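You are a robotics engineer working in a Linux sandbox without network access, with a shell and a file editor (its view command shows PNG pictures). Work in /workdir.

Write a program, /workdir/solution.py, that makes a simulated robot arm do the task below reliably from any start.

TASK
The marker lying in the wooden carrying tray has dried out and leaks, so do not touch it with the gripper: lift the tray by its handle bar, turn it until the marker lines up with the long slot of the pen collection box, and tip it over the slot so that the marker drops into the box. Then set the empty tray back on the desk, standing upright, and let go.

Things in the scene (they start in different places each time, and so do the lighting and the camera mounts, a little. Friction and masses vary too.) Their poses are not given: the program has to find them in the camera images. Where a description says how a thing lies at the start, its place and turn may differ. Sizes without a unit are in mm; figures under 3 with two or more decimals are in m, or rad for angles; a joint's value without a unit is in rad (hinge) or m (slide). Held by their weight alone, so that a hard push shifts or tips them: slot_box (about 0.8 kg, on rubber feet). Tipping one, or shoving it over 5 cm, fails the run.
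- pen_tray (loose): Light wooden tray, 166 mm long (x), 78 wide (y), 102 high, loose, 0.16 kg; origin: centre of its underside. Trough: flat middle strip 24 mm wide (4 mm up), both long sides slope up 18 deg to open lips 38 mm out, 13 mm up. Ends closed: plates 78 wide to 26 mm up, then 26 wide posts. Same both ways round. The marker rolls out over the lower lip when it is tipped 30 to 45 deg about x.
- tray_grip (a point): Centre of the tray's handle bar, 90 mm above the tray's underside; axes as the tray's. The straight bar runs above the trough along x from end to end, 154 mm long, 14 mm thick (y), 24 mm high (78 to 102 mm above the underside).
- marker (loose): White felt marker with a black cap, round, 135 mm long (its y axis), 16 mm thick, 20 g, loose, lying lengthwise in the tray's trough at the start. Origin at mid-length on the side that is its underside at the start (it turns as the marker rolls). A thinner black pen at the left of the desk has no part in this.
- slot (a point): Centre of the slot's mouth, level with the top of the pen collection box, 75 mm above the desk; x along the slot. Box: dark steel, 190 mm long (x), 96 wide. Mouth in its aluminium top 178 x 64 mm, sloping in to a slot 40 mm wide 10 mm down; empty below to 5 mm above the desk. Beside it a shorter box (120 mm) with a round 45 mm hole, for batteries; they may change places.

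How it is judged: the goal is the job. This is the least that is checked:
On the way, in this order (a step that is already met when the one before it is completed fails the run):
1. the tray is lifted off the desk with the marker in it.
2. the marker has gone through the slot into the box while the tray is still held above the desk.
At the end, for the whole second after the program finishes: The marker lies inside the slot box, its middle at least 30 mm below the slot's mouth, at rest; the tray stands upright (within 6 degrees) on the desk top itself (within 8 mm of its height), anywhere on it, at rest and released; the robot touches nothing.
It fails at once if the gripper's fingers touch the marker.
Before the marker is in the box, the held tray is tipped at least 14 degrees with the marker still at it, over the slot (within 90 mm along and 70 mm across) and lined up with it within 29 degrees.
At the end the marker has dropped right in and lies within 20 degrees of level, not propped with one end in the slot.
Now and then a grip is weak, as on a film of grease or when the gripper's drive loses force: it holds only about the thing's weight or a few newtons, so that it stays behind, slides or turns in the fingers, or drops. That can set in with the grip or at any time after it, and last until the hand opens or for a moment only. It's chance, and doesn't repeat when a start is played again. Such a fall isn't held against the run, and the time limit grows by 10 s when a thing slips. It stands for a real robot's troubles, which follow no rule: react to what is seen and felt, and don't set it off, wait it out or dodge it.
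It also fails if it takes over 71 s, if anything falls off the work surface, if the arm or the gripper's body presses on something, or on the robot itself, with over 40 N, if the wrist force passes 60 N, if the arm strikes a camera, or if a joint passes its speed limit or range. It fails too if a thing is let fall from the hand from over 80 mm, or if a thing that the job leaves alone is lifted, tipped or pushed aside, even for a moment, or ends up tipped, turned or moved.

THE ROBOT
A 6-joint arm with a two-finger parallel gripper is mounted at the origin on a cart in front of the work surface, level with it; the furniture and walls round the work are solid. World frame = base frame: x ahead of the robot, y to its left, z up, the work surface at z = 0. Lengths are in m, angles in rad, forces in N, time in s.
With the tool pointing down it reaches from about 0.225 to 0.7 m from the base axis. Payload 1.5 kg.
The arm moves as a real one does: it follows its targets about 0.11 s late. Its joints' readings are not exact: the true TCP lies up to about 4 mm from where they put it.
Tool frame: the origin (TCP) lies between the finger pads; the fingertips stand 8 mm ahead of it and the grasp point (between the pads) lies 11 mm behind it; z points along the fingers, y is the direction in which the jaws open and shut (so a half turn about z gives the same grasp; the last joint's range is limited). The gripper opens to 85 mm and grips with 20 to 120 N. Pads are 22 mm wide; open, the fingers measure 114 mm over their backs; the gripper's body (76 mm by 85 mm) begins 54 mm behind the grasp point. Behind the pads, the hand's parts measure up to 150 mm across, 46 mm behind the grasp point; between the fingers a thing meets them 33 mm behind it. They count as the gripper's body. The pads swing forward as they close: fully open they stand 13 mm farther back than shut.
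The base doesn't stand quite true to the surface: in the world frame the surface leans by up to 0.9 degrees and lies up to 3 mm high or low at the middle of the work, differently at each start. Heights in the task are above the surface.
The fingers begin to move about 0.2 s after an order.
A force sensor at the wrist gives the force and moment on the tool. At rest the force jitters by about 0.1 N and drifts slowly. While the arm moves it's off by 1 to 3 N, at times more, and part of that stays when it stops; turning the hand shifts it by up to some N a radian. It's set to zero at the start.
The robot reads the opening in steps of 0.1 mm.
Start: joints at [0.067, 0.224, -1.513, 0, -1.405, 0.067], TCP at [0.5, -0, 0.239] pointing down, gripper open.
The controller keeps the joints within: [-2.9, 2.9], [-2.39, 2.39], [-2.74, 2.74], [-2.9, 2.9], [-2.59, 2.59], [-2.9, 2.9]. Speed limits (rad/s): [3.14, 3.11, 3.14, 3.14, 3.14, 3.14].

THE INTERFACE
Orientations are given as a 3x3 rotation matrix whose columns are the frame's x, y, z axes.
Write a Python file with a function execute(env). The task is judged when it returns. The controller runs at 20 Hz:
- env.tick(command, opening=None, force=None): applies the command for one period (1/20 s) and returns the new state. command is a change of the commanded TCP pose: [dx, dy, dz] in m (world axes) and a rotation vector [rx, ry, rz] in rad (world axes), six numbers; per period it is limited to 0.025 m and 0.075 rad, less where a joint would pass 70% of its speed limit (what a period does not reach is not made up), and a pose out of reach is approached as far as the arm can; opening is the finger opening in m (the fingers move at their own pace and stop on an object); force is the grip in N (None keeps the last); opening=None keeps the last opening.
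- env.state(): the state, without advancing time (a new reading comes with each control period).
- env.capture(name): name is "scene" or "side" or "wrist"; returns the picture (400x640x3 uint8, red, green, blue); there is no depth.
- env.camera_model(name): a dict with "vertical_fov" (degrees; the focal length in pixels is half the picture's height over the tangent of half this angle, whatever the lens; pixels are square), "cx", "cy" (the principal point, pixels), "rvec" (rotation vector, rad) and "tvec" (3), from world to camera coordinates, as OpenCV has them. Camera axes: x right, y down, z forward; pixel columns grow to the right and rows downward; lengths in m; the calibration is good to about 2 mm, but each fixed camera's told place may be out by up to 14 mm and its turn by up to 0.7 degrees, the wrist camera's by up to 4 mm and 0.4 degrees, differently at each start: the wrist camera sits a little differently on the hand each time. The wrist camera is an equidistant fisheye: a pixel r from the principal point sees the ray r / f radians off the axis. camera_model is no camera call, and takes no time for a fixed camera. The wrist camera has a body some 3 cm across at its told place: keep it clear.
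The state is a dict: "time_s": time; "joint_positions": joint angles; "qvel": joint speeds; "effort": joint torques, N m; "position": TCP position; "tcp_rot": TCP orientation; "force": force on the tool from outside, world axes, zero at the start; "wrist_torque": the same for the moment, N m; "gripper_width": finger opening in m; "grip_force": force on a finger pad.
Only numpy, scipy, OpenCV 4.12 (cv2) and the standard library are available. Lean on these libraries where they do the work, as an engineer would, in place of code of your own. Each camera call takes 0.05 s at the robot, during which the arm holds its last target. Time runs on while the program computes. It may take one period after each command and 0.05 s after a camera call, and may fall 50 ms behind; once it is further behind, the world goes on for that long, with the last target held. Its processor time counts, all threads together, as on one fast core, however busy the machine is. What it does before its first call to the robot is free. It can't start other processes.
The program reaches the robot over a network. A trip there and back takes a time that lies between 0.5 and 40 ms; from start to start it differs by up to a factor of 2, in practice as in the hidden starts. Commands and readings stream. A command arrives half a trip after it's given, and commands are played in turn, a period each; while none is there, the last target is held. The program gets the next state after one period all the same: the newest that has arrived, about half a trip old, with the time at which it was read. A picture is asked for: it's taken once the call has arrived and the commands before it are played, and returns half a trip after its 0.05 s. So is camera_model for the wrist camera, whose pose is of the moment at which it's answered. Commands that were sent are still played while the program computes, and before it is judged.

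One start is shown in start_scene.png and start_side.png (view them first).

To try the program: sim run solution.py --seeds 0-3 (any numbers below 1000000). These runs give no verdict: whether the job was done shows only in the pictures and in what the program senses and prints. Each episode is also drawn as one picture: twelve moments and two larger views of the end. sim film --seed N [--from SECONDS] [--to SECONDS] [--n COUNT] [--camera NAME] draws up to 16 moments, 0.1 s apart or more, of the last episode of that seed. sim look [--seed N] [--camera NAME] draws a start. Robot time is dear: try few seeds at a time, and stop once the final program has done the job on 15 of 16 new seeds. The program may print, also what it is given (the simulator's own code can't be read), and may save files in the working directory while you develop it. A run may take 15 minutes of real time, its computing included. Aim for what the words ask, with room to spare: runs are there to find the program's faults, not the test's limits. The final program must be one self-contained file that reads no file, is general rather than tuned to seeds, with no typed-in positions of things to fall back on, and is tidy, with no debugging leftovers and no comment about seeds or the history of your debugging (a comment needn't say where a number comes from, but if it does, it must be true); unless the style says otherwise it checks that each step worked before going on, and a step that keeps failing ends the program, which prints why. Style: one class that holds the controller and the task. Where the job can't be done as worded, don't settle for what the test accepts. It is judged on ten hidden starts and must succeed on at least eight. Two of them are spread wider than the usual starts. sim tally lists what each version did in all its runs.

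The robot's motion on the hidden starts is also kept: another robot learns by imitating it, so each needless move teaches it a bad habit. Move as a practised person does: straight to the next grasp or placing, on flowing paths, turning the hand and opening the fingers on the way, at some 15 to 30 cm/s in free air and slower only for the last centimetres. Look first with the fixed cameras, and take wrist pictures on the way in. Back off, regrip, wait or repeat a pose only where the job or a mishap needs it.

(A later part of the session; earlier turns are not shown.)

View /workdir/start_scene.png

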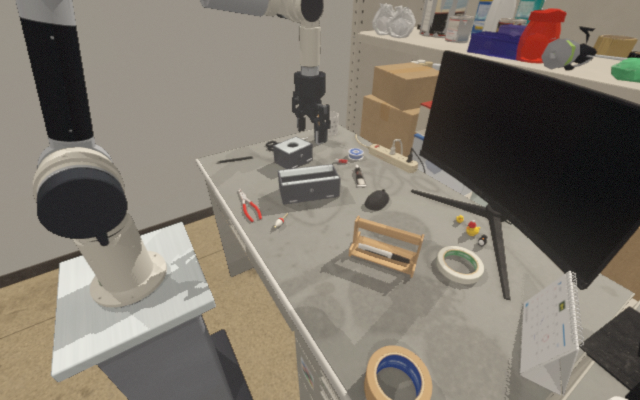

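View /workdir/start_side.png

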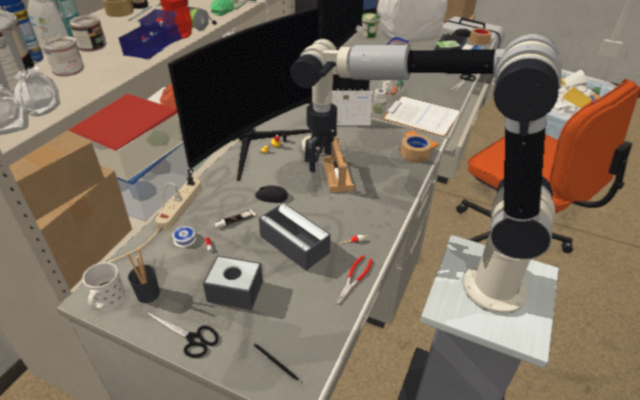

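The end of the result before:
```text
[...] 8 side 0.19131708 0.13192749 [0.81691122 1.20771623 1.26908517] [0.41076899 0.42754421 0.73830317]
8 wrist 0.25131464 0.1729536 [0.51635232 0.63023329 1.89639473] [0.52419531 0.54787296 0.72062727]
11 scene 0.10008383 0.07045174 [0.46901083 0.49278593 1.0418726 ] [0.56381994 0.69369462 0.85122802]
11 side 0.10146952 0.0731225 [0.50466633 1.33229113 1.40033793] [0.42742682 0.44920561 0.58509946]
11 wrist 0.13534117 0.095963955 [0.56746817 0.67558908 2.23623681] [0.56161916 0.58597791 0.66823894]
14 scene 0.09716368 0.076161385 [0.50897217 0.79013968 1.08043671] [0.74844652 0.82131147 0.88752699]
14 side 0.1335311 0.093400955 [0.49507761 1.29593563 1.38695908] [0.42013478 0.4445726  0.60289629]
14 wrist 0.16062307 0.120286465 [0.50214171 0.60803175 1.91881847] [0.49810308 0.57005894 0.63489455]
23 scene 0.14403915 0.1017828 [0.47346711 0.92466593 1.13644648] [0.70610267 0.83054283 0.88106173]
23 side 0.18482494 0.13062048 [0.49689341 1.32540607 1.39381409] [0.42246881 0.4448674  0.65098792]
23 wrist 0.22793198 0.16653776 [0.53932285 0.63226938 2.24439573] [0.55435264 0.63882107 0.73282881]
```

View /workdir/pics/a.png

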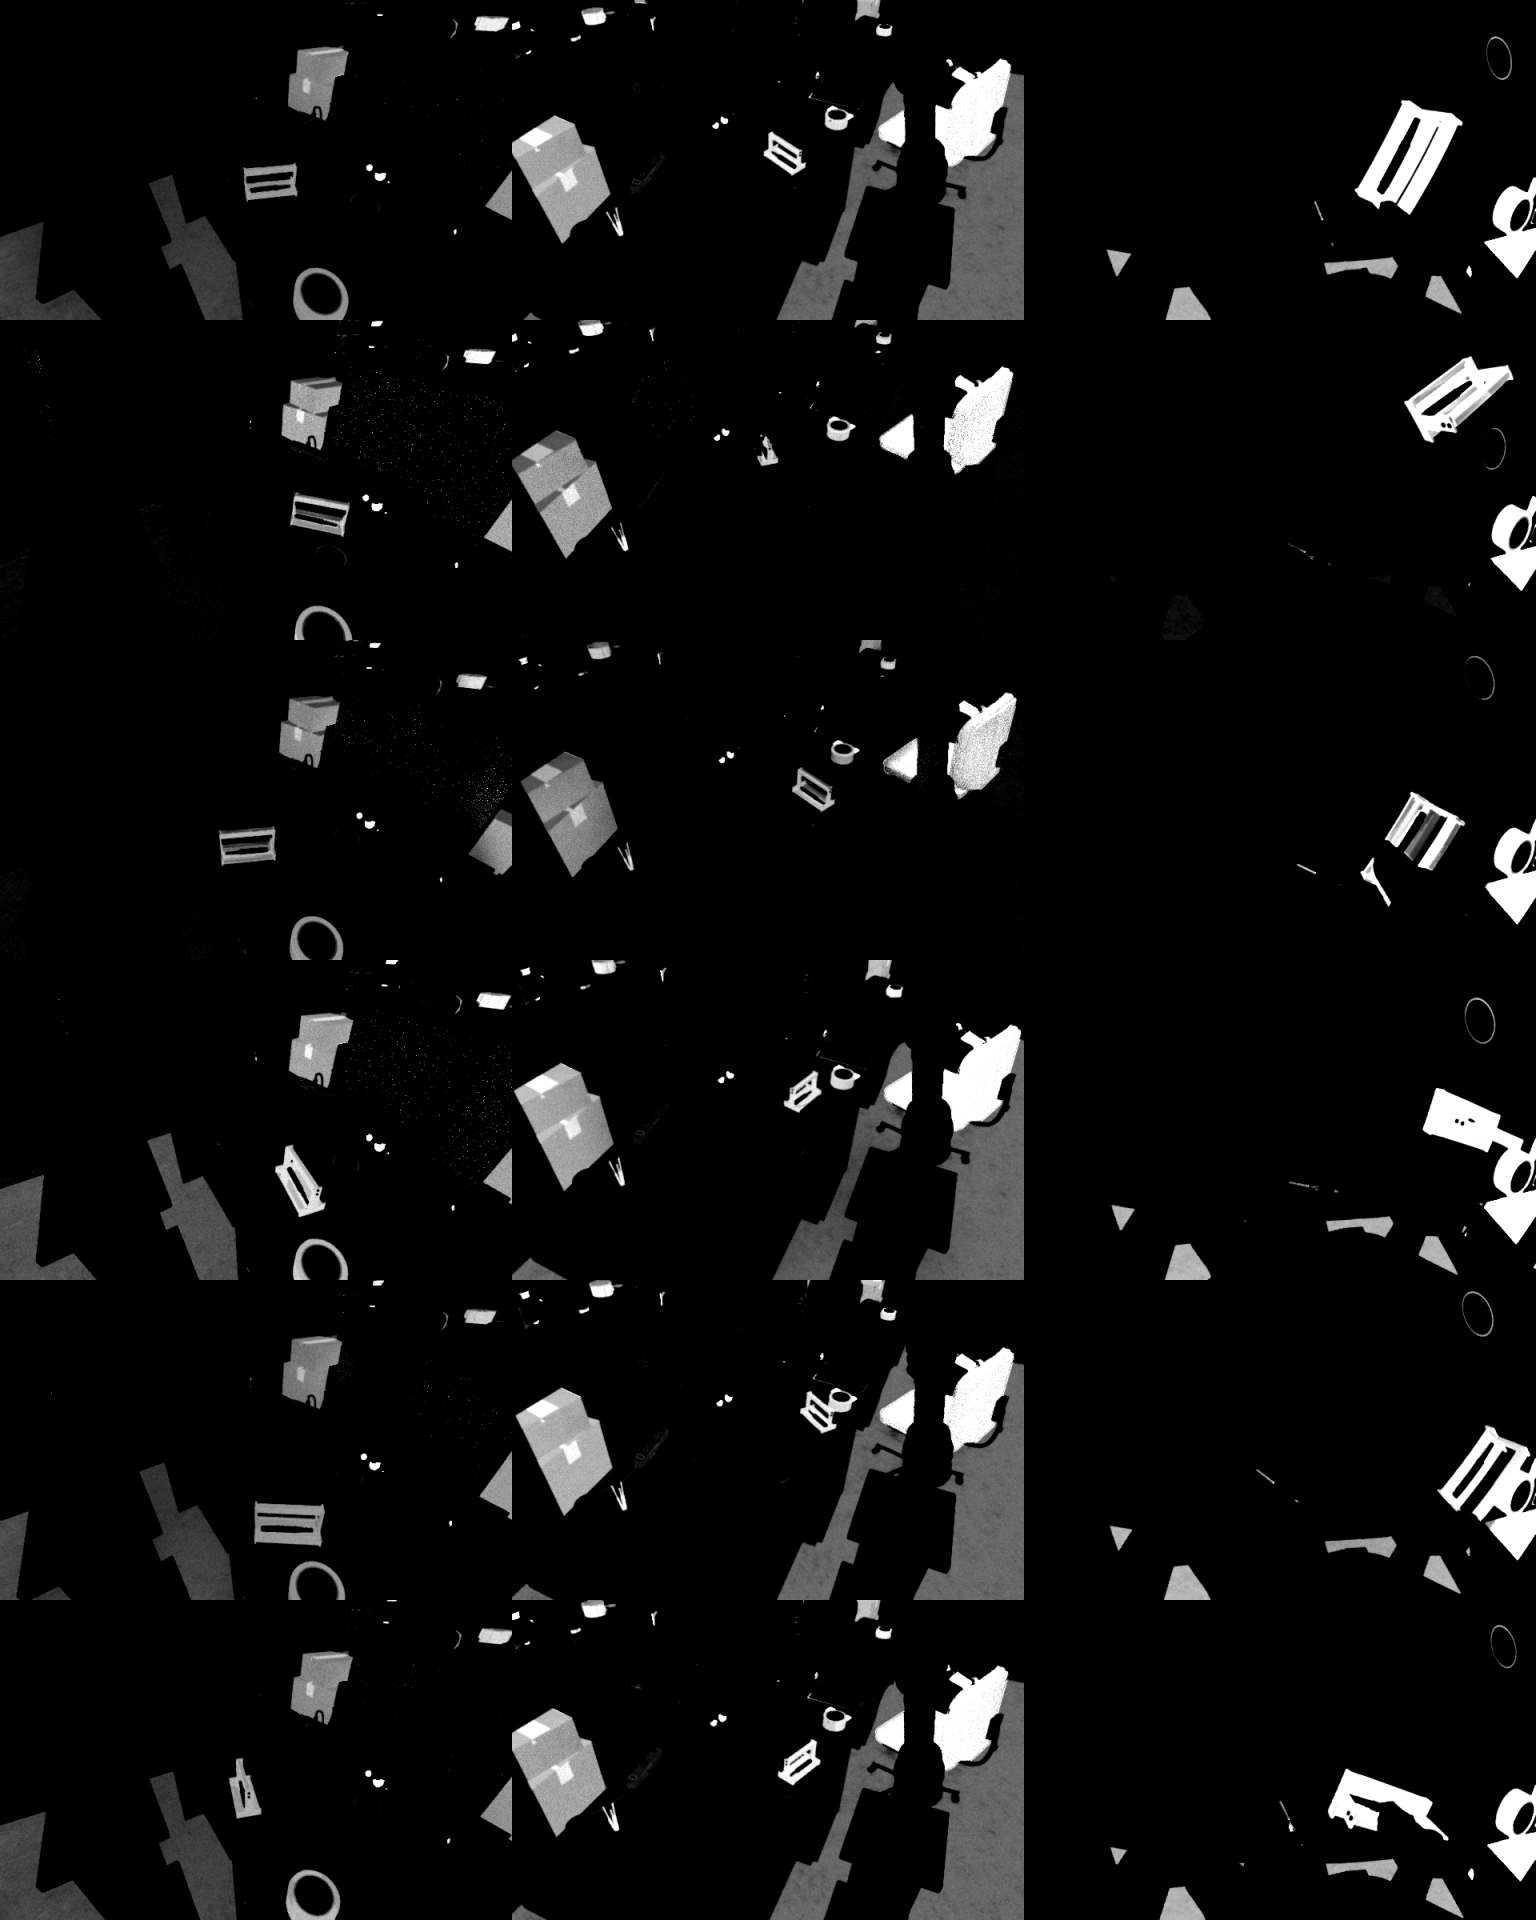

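```bash
cd /workdir; cat > vision.py <<'E'
"""Empty a leaking marker from its carrying tray into the slot of the pen collection box."""
from types import SimpleNamespace

import cv2
import numpy as np
from scipy.spatial.transform import Rotation

cv2.setNumThreads(1)

# ---------------------------------------------------------------- geometry


def rot(vector):
    return cv2.Rodrigues(np.asarray(vector, float))[0]


def rotvec(matrix):
    return Rotation.from_matrix(matrix).as_rotvec()


def pose(position=(0, 0, 0), yaw=0.0, roll=0.0):
    """4x4 frame, rolled about its x axis and then turned about the vertical."""
    frame = np.eye(4)
    frame[:3, :3] = rot([0, 0, yaw]) @ rot([roll, 0, 0])
    frame[:3, 3] = position
    return frame


def inverse(frame):
    return np.linalg.inv(frame)


def apply(frame, points):
    return np.asarray(points) @ frame[:3, :3].T + frame[:3, 3]


def yaw_of(frame):
    return np.arctan2(frame[1, 0], frame[0, 0])


def tilt_of(frame):
    return np.arccos(np.clip(frame[2, 2], -1, 1))


def solid(blocks, spacing, keep=lambda points: np.ones(len(points), bool)):
    """Model made of blocks (centre mm, size mm, roll deg), with points along their edges."""
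    frames = np.array([pose(np.array(c) / 1000, roll=np.radians(r)) for c, _, r in blocks])
    halves = np.array([size for _, size, _ in blocks]) / 2000
    points, tangents = [], []
    for frame, half in zip(frames, halves):
        for axis in range(3):
            count = int(round(2 * half[axis] / spacing[axis]))
            for signs in ((1, 1), (1, -1), (-1, 1), (-1, -1)):
                edge = np.tile(half * np.insert(signs, axis, 0), (count, 1))
                edge[:, axis] = half[axis] * (2 * np.arange(count) + 1 - count) / max(count, 1)
                points.append(apply(frame, edge))
                tangents.append(np.tile(frame[:3, axis], (count, 1)))
    points, tangents = np.vstack(points), np.vstack(tangents)
    kept = keep(points)
    return SimpleNamespace(frames=frames, halves=halves, points=points[kept], tangents=tangents[kept])


def hits(model, eye, targets, reach=np.inf):
    """Which rays from eye through targets (model frame) meet the model, within reach x their length."""
    axes = model.frames[:, :3, :3]
    start = np.einsum("bi,bij->bj", eye - model.frames[:, :3, 3], axes)[:, :, None]
    step = 1 / (axes.transpose(0, 2, 1) @ (targets - eye).T + 1e-12)
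    a, b = (model.halves[:, :, None] - start) * step, (-model.halves[:, :, None] - start) * step
    enter, leave = np.minimum(a, b).max(1), np.maximum(a, b).min(1)
    return ((enter < leave) & (enter < reach)).any(0)


# The tray's wood, origin under its middle; the handle bar has rounded edges.
TRAY = solid([((0, 0, 90), (154, 14, 15), 0), ((0, 0, 90), (154, 7, 24), 0), ((0, 0, 2), (154, 24, 4), 0)]
             + [((0, s * 25.5, 6.6), (154, 27.4, 4), s * 18) for s in (1, -1)]
             + [((s * 80, 0, 13), (6, 78, 26), 0) for s in (1, -1)]
             + [((s * 80, 0, 64), (6, 26, 76), 0) for s in (1, -1)], spacing=(0.010, 0.006, 0.010))
TRAY_BODY = np.array([(x, y, z) for x in (-75, -45, -15, 15, 45, 75) for y, z in ((0, 90), (0, 90), (30, 10), (-30, 10))]
                     + [(x, y, z) for x in (-80, 80) for y, z in ((0, 40), (0, 60), (0, 80), (30, 18), (-30, 18))]) / 1000
# The two aluminium strips that flank the slot, origin in the middle of the mouth.
STRIPS = solid([((0, s * 38, -0.25), (178, 12, 0.5), 0) for s in (1, -1)]
               + [((0, s * 26, -5.2), (178, 15.6, 0.5), s * 39.8) for s in (1, -1)],
               spacing=(0.012, 0.002, 1),
               keep=lambda p: (np.abs(p[:, 0]) < 0.088) | (np.abs(np.abs(p[:, 1]) - 0.038) < 0.004))
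BOX_HEIGHT = 0.075

# ---------------------------------------------------------------- vision

CELL = 0.005
GRID_X, GRID_Y = np.meshgrid(np.arange(0.15, 0.85, CELL), np.arange(-0.60, 0.60, CELL), indexing="ij")


def camera_frame(model):
    """World-to-camera transform of a camera model."""
    frame = np.eye(4)
    frame[:3, :3], frame[:3, 3] = rot(model["rvec"]), model["tvec"]
    return frame


def make_view(image, model, frame, wrist):
    """A picture with its camera, as maps of brightness and of likeness to the tray's wood."""
    grey = cv2.cvtColor(image, cv2.COLOR_RGB2GRAY).astype(np.float32)
    red, green, blue = cv2.split(cv2.LUT(image, np.log(np.arange(256, dtype=np.float32) + 8)))
    warm, yellow = red - blue, green - blue
    sparse = np.s_[40:300:6, 120:520:6]
    desk = (grey[sparse] > 60) & (warm[sparse] < 0.4)
    if desk.any():
        warm, yellow = warm - np.median(warm[sparse][desk]), yellow - np.median(yellow[sparse][desk])
    wood = np.clip((warm - 0.10) / 0.18, 0, 1) * np.clip((yellow - 0.25 * warm) / 0.04, 0, 1) * (grey > 30)
    focal = image.shape[0] / 2 / np.tan(np.radians(model["vertical_fov"]) / 2)
    return SimpleNamespace(grey=grey, wood=wood.astype(np.float32), frame=frame, eye=inverse(frame)[:3, 3],
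                           focal=focal, centre=(model["cx"], model["cy"]), fisheye=wrist,
                           slack=0.003 if wrist else 0.012)


def project(view, points):
    x, y, z = np.moveaxis(apply(view.frame, points).astype(np.float32), -1, 0)
    if view.fisheye:
        radius = np.hypot(x, y) + 1e-9
        scale = view.focal * np.arctan2(radius, z) / radius
    else:
        scale = view.focal / np.maximum(z, 1e-3)
    return (view.centre[0] + scale * x).astype(np.float32), (view.centre[1] + scale * y).astype(np.float32)


def sample(view, channel, points, outside=np.nan):
    """Values of one of the view's maps at a 2-D array of world points."""
    return cv2.remap(channel, *project(view, points), cv2.INTER_LINEAR, borderValue=float(outside))


def plan_view(view, channel, height, outside):
    return sample(view, channel, np.dstack([GRID_X, GRID_Y, np.full_like(GRID_X, height)]), outside)


def tolerant(score, view):
    """Score map widened by what the view's camera may be out."""
    size = 2 * int(round(1.5 * view.slack / CELL)) + 1
    return 0.8 * cv2.dilate(score, np.ones((size, size), np.uint8)) + 0.2 * cv2.blur(score, (size, size))


def outline_offsets(model, frame, view, channel, shift, reach):
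    """Points of the model's outline, their outward normals, and how far out the picture has that outline."""
    eye = apply(inverse(frame), view.eye - shift)
    normals = np.cross(model.tangents, model.points - eye)
    normals /= np.linalg.norm(normals, axis=1, keepdims=True) + 1e-12
    ahead, behind = (hits(model, eye, model.points + s * 0.0004 * normals) for s in (1, -1))
    outline = ahead != behind
    normals = (normals * np.where(ahead, -1, 1)[:, None])[outline] @ frame[:3, :3].T
    points = apply(frame, model.points[outline])
    pixel = np.linalg.norm(points - view.eye, axis=1) / view.focal
    reach = np.maximum(reach, 3 * pixel)
    steps = np.linspace(-1, 1, 25)
    line = points[:, None] + shift + (reach[:, None] * steps)[..., None] * normals[:, None]
    profile = sample(view, getattr(view, channel), line)
    fall = np.nan_to_num(profile[:, :-2] - profile[:, 2:]).clip(0)
    if channel == "grey":
        fall /= np.nan_to_num(profile, nan=255).max(1, keepdims=True) + 20
    best = np.argmax(fall * (1 - 0.7 * np.abs(steps[1:-1])), axis=1)
    near = np.abs(np.arange(fall.shape[1]) - best[:, None]) <= np.maximum(1.5, 24 * pixel / reach)[:, None]
    strength = (fall * near).sum(1) / 2
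    offsets = reach * ((fall * near) @ steps[1:-1]) / (2 * strength + 1e-9)
    seen = np.isfinite(profile[:, 12])
    found = seen & (strength > (0.25 if channel == "grey" else 0.4))
    return points, normals, offsets, pixel, seen, found


def fit(model, channel, frame, views, spread, reaches):
    """Move frame until the model's outline lies on the pictures' edges.

    spread is how far the frame may plausibly move (x, y, z, and turns about them); each camera may
    shift by its slack. Returns the frame and the share of the outline that was found in place.
    """
    frame = frame.copy()
    prior = 1 / np.concatenate([spread] + [[view.slack] * 3 for view in views]) ** 2
    total = np.zeros(len(prior))
    for reach in reaches:
        rows, errors, noises, shares = [], [], [], []
        for i, view in enumerate(views):
            own = slice(6 + 3 * i, 9 + 3 * i)
            points, normals, offsets, pixel, seen, found = outline_offsets(model, frame, view, channel, total[own], reach)
            row = np.zeros((len(points), len(prior)))
            row[:, :3], row[:, 3:6], row[:, own] = normals, np.cross(points - frame[:3, 3], normals), normals
            rows.append(row[found])
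            errors.append(offsets[found])
            noises.append(np.maximum(pixel, reach / 4)[found])
            shares.append((found & (np.abs(offsets) < np.maximum(1.5 * pixel, 0.0015))).sum() / max(seen.sum(), 40))
        rows, errors, noises = np.vstack(rows), np.concatenate(errors), np.concatenate(noises)
        step = np.zeros(len(prior))
        for _ in range(4):
            weighted = rows.T / (3 * (noises ** 2 + (errors - rows @ step) ** 2))
            step = np.linalg.solve(weighted @ rows + np.diag(prior), weighted @ errors - prior * total)
        total += step
        frame[:3, 3] += step[:3]
        frame[:3, :3] = rot(step[3:6]) @ frame[:3, :3]
    return frame, np.mean(shares)


STANDING = (0.03, 0.03, 0.003, 0.007, 0.007, 0.3)
FROM_AFAR = (0.02, 0.016, 0.012, 0.008, 0.005, 0.004, 0.003)


def best_fit(model, channel, guesses, views, spread):
    """Fit the guesses (score, frame) in the order of their scores, until one explains the pictures."""
    results = []
    for _, frame in sorted(guesses, key=lambda guess: -guess[0])[:6]:
        results.append(fit(model, channel, frame, views, spread, FROM_AFAR))
        if results[-1][1] > 0.65:
            break
    return max(results, key=lambda result: result[1])


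def find_slot(views):
    """Search the plane of the box's top for two bright strips with a dark slot between them."""
    plans = [np.log(plan_view(view, view.grey, BOX_HEIGHT - 0.003, 120) + 20) for view in views]
    x, y = np.mgrid[-21:22, -21:22] * CELL
    guesses = []
    for yaw in np.radians(np.arange(-90, 90, 7.5)):
        along, across = np.abs(x * np.cos(yaw) + y * np.sin(yaw)), np.abs(y * np.cos(yaw) - x * np.sin(yaw))
        bright = (along < 0.088) & (across > 0.022) & (across < 0.043)
        dark = (along < 0.095) & (across < 0.017)
        rim = (along > 0.090) & (along < 0.099) & (across < 0.048)
        kernel = (bright / bright.sum() - 0.8 * dark / dark.sum() - 0.2 * rim / rim.sum()).astype(np.float32)
        score = sum(tolerant(cv2.filter2D(plan, -1, kernel), view) for plan, view in zip(plans, views))
        at = np.unravel_index(score.argmax(), score.shape)
        guesses.append((score[at], pose((GRID_X[at], GRID_Y[at], BOX_HEIGHT), yaw)))
    return best_fit(STRIPS, "grey", guesses, views, STANDING)


def find_tray(views, rests=(pose(),), spread=STANDING):
    """Search the desk for the place and turn at which the tray, in one of its rests, is wood in every view."""
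    pad, layer = 26, 0.02
    plans, guesses = {}, []
    rows, columns = GRID_X.shape
    for rest in rests:
        for yaw in np.radians(np.arange(0, 180 if tilt_of(rest) < 0.1 else 360, 12)):
            frame = pose(yaw=yaw) @ rest
            cells = np.round((apply(frame, TRAY_BODY) - (0, 0, layer / 2)) / (CELL, CELL, layer)).astype(int)
            score = 0
            for n, view in enumerate(views):
                votes = np.zeros((rows, columns), np.float32)
                for i, j, k in cells:
                    if (n, k) not in plans:
                        plans[n, k] = np.pad(plan_view(view, view.wood, (k + 0.5) * layer, 0.3), pad)
                    votes += plans[n, k][pad + i:pad + i + rows, pad + j:pad + j + columns]
                score = score + np.sqrt(tolerant(votes, view) + 1)
            at = np.unravel_index(score.argmax(), score.shape)
            guesses.append((score[at], pose((GRID_X[at], GRID_Y[at], 0)) @ frame))
    return best_fit(TRAY, "wood", guesses, views, spread)
E
cat > tv.py <<'E'
import pickle,time,sys
from vision import *
def overlay(img,view,model,ch,frame,Z=3,half=(100,100)):
    p,n,o,px,seen,found=outline_offsets(model,frame,view,ch,np.zeros(3),0.003)
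    u,v=project(view,p); cu,cv_=int(np.mean(u)),int(np.mean(v))
    M=np.array([[Z,0,Z*(half[0]-cu)],[0,Z,Z*(half[1]-cv_)]],float)
    im=cv2.warpAffine(img,M,(2*half[0]*Z,2*half[1]*Z),flags=cv2.INTER_CUBIC)
    for a,b,f in zip(u,v,found): cv2.circle(im,(int(round(a*Z+M[0,2])),int(round(b*Z+M[1,2]))),1,(0,255,0) if f else (255,0,0),-1)
    return im
if __name__=='__main__':
  ims=[]
  for s in range(28):
    d=pickle.load(open(f'data/s{s}.pkl','rb'))
    t0=time.process_time()
    V=[make_view(d[n],d[n+'_m'],camera_frame(d[n+'_m']),n=='wrist') for n in('scene','side','wrist')]
    t1=time.process_time(); T,q=find_tray(V); t2=time.process_time(); S,r=find_slot(V[1:]); t3=time.process_time()
    T2,q2=fit(TRAY,'wood',T,V[2:],STANDING,(.006,.004,.003));S2,r2=fit(STRIPS,'grey',S,V[2:],STANDING,(.006,.004,.003))
    f=lambda T:'%6.1f %6.1f %5.1f y%6.1f t%.1f'%(*(T[:3,3]*1000),np.degrees(yaw_of(T)),np.degrees(tilt_of(T)))
    print(s,f(T),'%.2f %.2f'%(q,q2),np.round((T2-T)[:3,3]*1000,1),'|',f(S),'%.2f %.2f'%(r,r2),np.round((S2-S)[:3,3]*1000,1),'%.3f %.3f %.3f'%(t1-t0,t2-t1,t3-t2))
    if s in(0,1,4,7,21,12):ims+= [overlay(d['wrist'],V[2],TRAY,'wood',T2,3,(80,100)),overlay(d['wrist'],V[2],STRIPS,'grey',S2,3,(80,100))]
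  cv2.imwrite('pics/a.png',np.vstack([np.hstack(ims[i:i+4]) for i in range(0,12,4)])[...,::-1])
E
OMP_NUM_THREADS=1 python3 tv.py
```

View /workdir/pics/a.png

```text
0  476.0 -175.2  -0.4 y 154.0 t0.4 0.87 0.64 [-0.5 -0.4 -0. ] |  623.0  303.8  78.6 y -28.8 t0.5 1.00 1.00 [ 0.1 -1.5  2.6] 0.012 0.041 0.116
1  544.9 -166.9  -1.1 y 129.5 t0.4 0.97 0.97 [-0.6  0.6 -0.6] |  569.1  162.3  74.5 y   1.8 t0.5 0.97 1.00 [ 0.1  0.3 -0.1] 0.012 0.039 0.115
2  562.3 -296.0  -0.7 y  49.5 t0.4 0.72 0.71 [-0.5 -1.3 -0.6] |  564.1  263.2  76.3 y -20.5 t0.3 0.99 1.00 [-1.  -1.6  1. ] 0.007 0.038 0.122
3  438.8 -231.6   0.8 y  22.2 t0.3 0.89 0.72 [-0.4  0.3  0.3] |  578.5  254.5  76.7 y   0.6 t0.5 0.99 1.00 [-0.2 -0.5  0.8] 0.005 0.038 0.117
4  538.9 -253.8  -1.6 y 139.9 t0.3 0.89 0.91 [-0.1 -0.8 -1. ] |  547.3   15.1  73.0 y  -1.3 t0.3 0.93 0.89 [ 0.4 -0.3 -1.3] 0.004 0.038 0.122
5  615.2 -270.8  -3.4 y 126.6 t0.1 0.81 0.99 [-0.7 -1.4 -2.4] |  416.2  297.9  75.6 y -15.6 t0.3 0.95 0.90 [ 0.2 -0.4  0.3] 0.009 0.042 0.123
6  504.7 -377.7   0.8 y 117.2 t0.2 0.98 0.97 [-1.1 -0.9 -0. ] |  469.1  306.2  79.2 y  19.4 t0.2 1.00 1.00 [ 0.1 -1.6  2.3] 0.006 0.042 0.120
7  496.5  -87.1  -0.4 y  40.5 t0.2 0.95 0.92 [-0.6 -0.4 -0.2] |  575.8   77.8  75.5 y -12.8 t0.2 0.89 0.91 [-0.2 -0.6  0.3] 0.004 0.039 0.121
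8  394.0 -198.6  -0.4 y 152.9 t0.2 0.88 0.63 [-1.1  1.1 -0.4] |  528.7  261.2  75.6 y -14.4 t0.6 1.00 1.00 [0.6 0.5 0. ] 0.005 0.041 0.119
9  631.7 -242.9  -1.6 y  44.3 t0.3 0.89 0.82 [-0.5 -2.  -0.3] |  583.4  194.2  73.3 y -25.1 t0.7 0.88 1.00 [-1.4 -1.2 -0.1] 0.005 0.041 0.130
10  497.1 -351.4  -1.7 y  11.1 t0.3 0.96 0.91 [-1.2 -1.7 -1.2] |  545.6   70.5  73.4 y  -9.5 t0.3 0.87 0.89 [-0.  -0.8 -0.9] 0.006 0.040 0.124
11  467.7 -319.4  -0.6 y  76.0 t0.1 0.73 0.92 [ 0.1 -0.  -0. ] |  535.3  -17.5  72.5 y   0.3 t0.3 1.00 0.99 [-1.3 -0.8 -1.9] 0.004 0.038 0.119
12  569.7 -143.9   0.1 y 121.2 t0.2 0.87 1.00 [-1.1 -0.4  0.1] |  564.5   28.0  75.2 y   2.0 t0.1 0.93 0.89 [ 1.1 -0.7 -1.3] 0.004 0.038 0.120
13  642.6 -290.4  -0.9 y  62.2 t0.3 0.81 0.83 [ 0.  -0.4 -0.4] |  598.6  149.0  74.2 y  17.5 t0.2 0.94 0.92 [ 0.4 -0.4 -0.4] 0.005 0.039 0.122
14  412.7 -362.0  -0.8 y 142.4 t0.3 0.91 0.81 [-1.8 -1.5 -0.9] |  593.8  195.7  74.8 y -25.1 t0.5 0.92 0.99 [-0.6 -0.6  0.1] 0.005 0.042 0.124
15  578.9 -233.7  -4.3 y   4.0 t0.2 0.88 0.87 [-0.5  0.1 -1.8] |  571.5   -0.8  73.1 y  19.3 t0.1 0.95 0.88 [-0.5 -0.8 -1.3] 0.006 0.039 0.123
16  468.8 -202.0   2.9 y 144.4 t0.0 0.87 0.67 [-1.7  0.3  1.4] |  525.1  111.9  75.7 y  10.7 t0.4 0.95 0.96 [-0.8 -0.   0.3] 0.005 0.038 0.120
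17  604.5 -337.6   1.1 y  66.8 t0.3 0.86 0.96 [-0.5 -0.1  0.1] |  534.6  144.9  78.0 y   5.5 t0.3 1.00 1.00 [ 0.5 -0.1  1.6] 0.004 0.037 0.121
18  388.8 -247.3   0.3 y 165.3 t0.3 0.86 0.60 [-1.4 -0.4  0.9] |  558.9   76.3  75.6 y  13.0 t0.2 0.86 0.88 [ 1.1 -0.2 -0.7] 0.004 0.038 0.118
19  472.6  -72.0  -1.4 y 117.9 t0.4 0.99 0.99 [-0.6 -0.6 -0.8] |  551.3  107.5  75.5 y  -4.0 t0.3 0.95 1.00 [-0.9 -0.6  0.3] 0.007 0.041 0.122
20  493.7 -270.5   1.2 y 109.0 t0.3 0.97 0.98 [-1.5  0.4  0.2] |  485.2  214.2  75.0 y -13.3 t0.6 0.96 0.99 [-0.6 -0.1 -0. ] 0.004 0.040 0.123
21  516.6 -176.6   0.7 y  19.8 t0.4 0.95 0.95 [ 0.3 -0.3  0.2] |  581.0  200.2  74.2 y   9.4 t0.6 0.98 1.00 [ 1.1 -0.5 -0. ] 0.007 0.039 0.122
22  454.6 -223.2  -1.7 y  25.2 t0.3 0.97 0.93 [ 0.  -0.8 -0.6] |  554.7   96.7  72.1 y -25.8 t0.3 0.97 0.93 [ 0.5 -0.2 -1.8] 0.011 0.043 0.118
23  393.1 -152.6   2.3 y  71.2 t0.2 0.85 0.78 [-0.2 -0.3  1.5] |  591.8  140.9  76.2 y  -8.9 t0.4 1.00 1.00 [ 0.  -0.8  1.2] 0.005 0.036 0.119
24  527.7 -213.6  -2.4 y  37.9 t0.3 0.95 0.96 [-0.3 -0.1 -1.6] |  585.4  259.5  78.0 y  -5.3 t0.2 0.99 1.00 [-0.1 -0.1  1.5] 0.004 0.036 0.119
25  477.1 -438.6   0.1 y  94.0 t0.3 0.99 1.00 [0.4 1.5 0.5] |  496.5  220.5  75.9 y  23.4 t0.4 1.00 1.00 [ 0.4 -0.7  0.6] 0.005 0.038 0.119
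26  403.7 -248.2  -0.4 y  99.0 t0.0 0.85 0.59 [-0.8 -1.   0. ] |  515.0  -36.6  73.1 y  -9.5 t0.3 0.95 0.91 [-0.3 -0.8 -1.1] 0.004 0.037 0.120
27  536.5 -383.6  -1.9 y 123.5 t0.1 0.96 0.90 [ 0.1 -1.7 -0.9] |  503.9   43.8  73.6 y -18.5 t0.0 0.89 0.89 [ 1.2 -0.4 -1.2] 0.009 0.038 0.120
```

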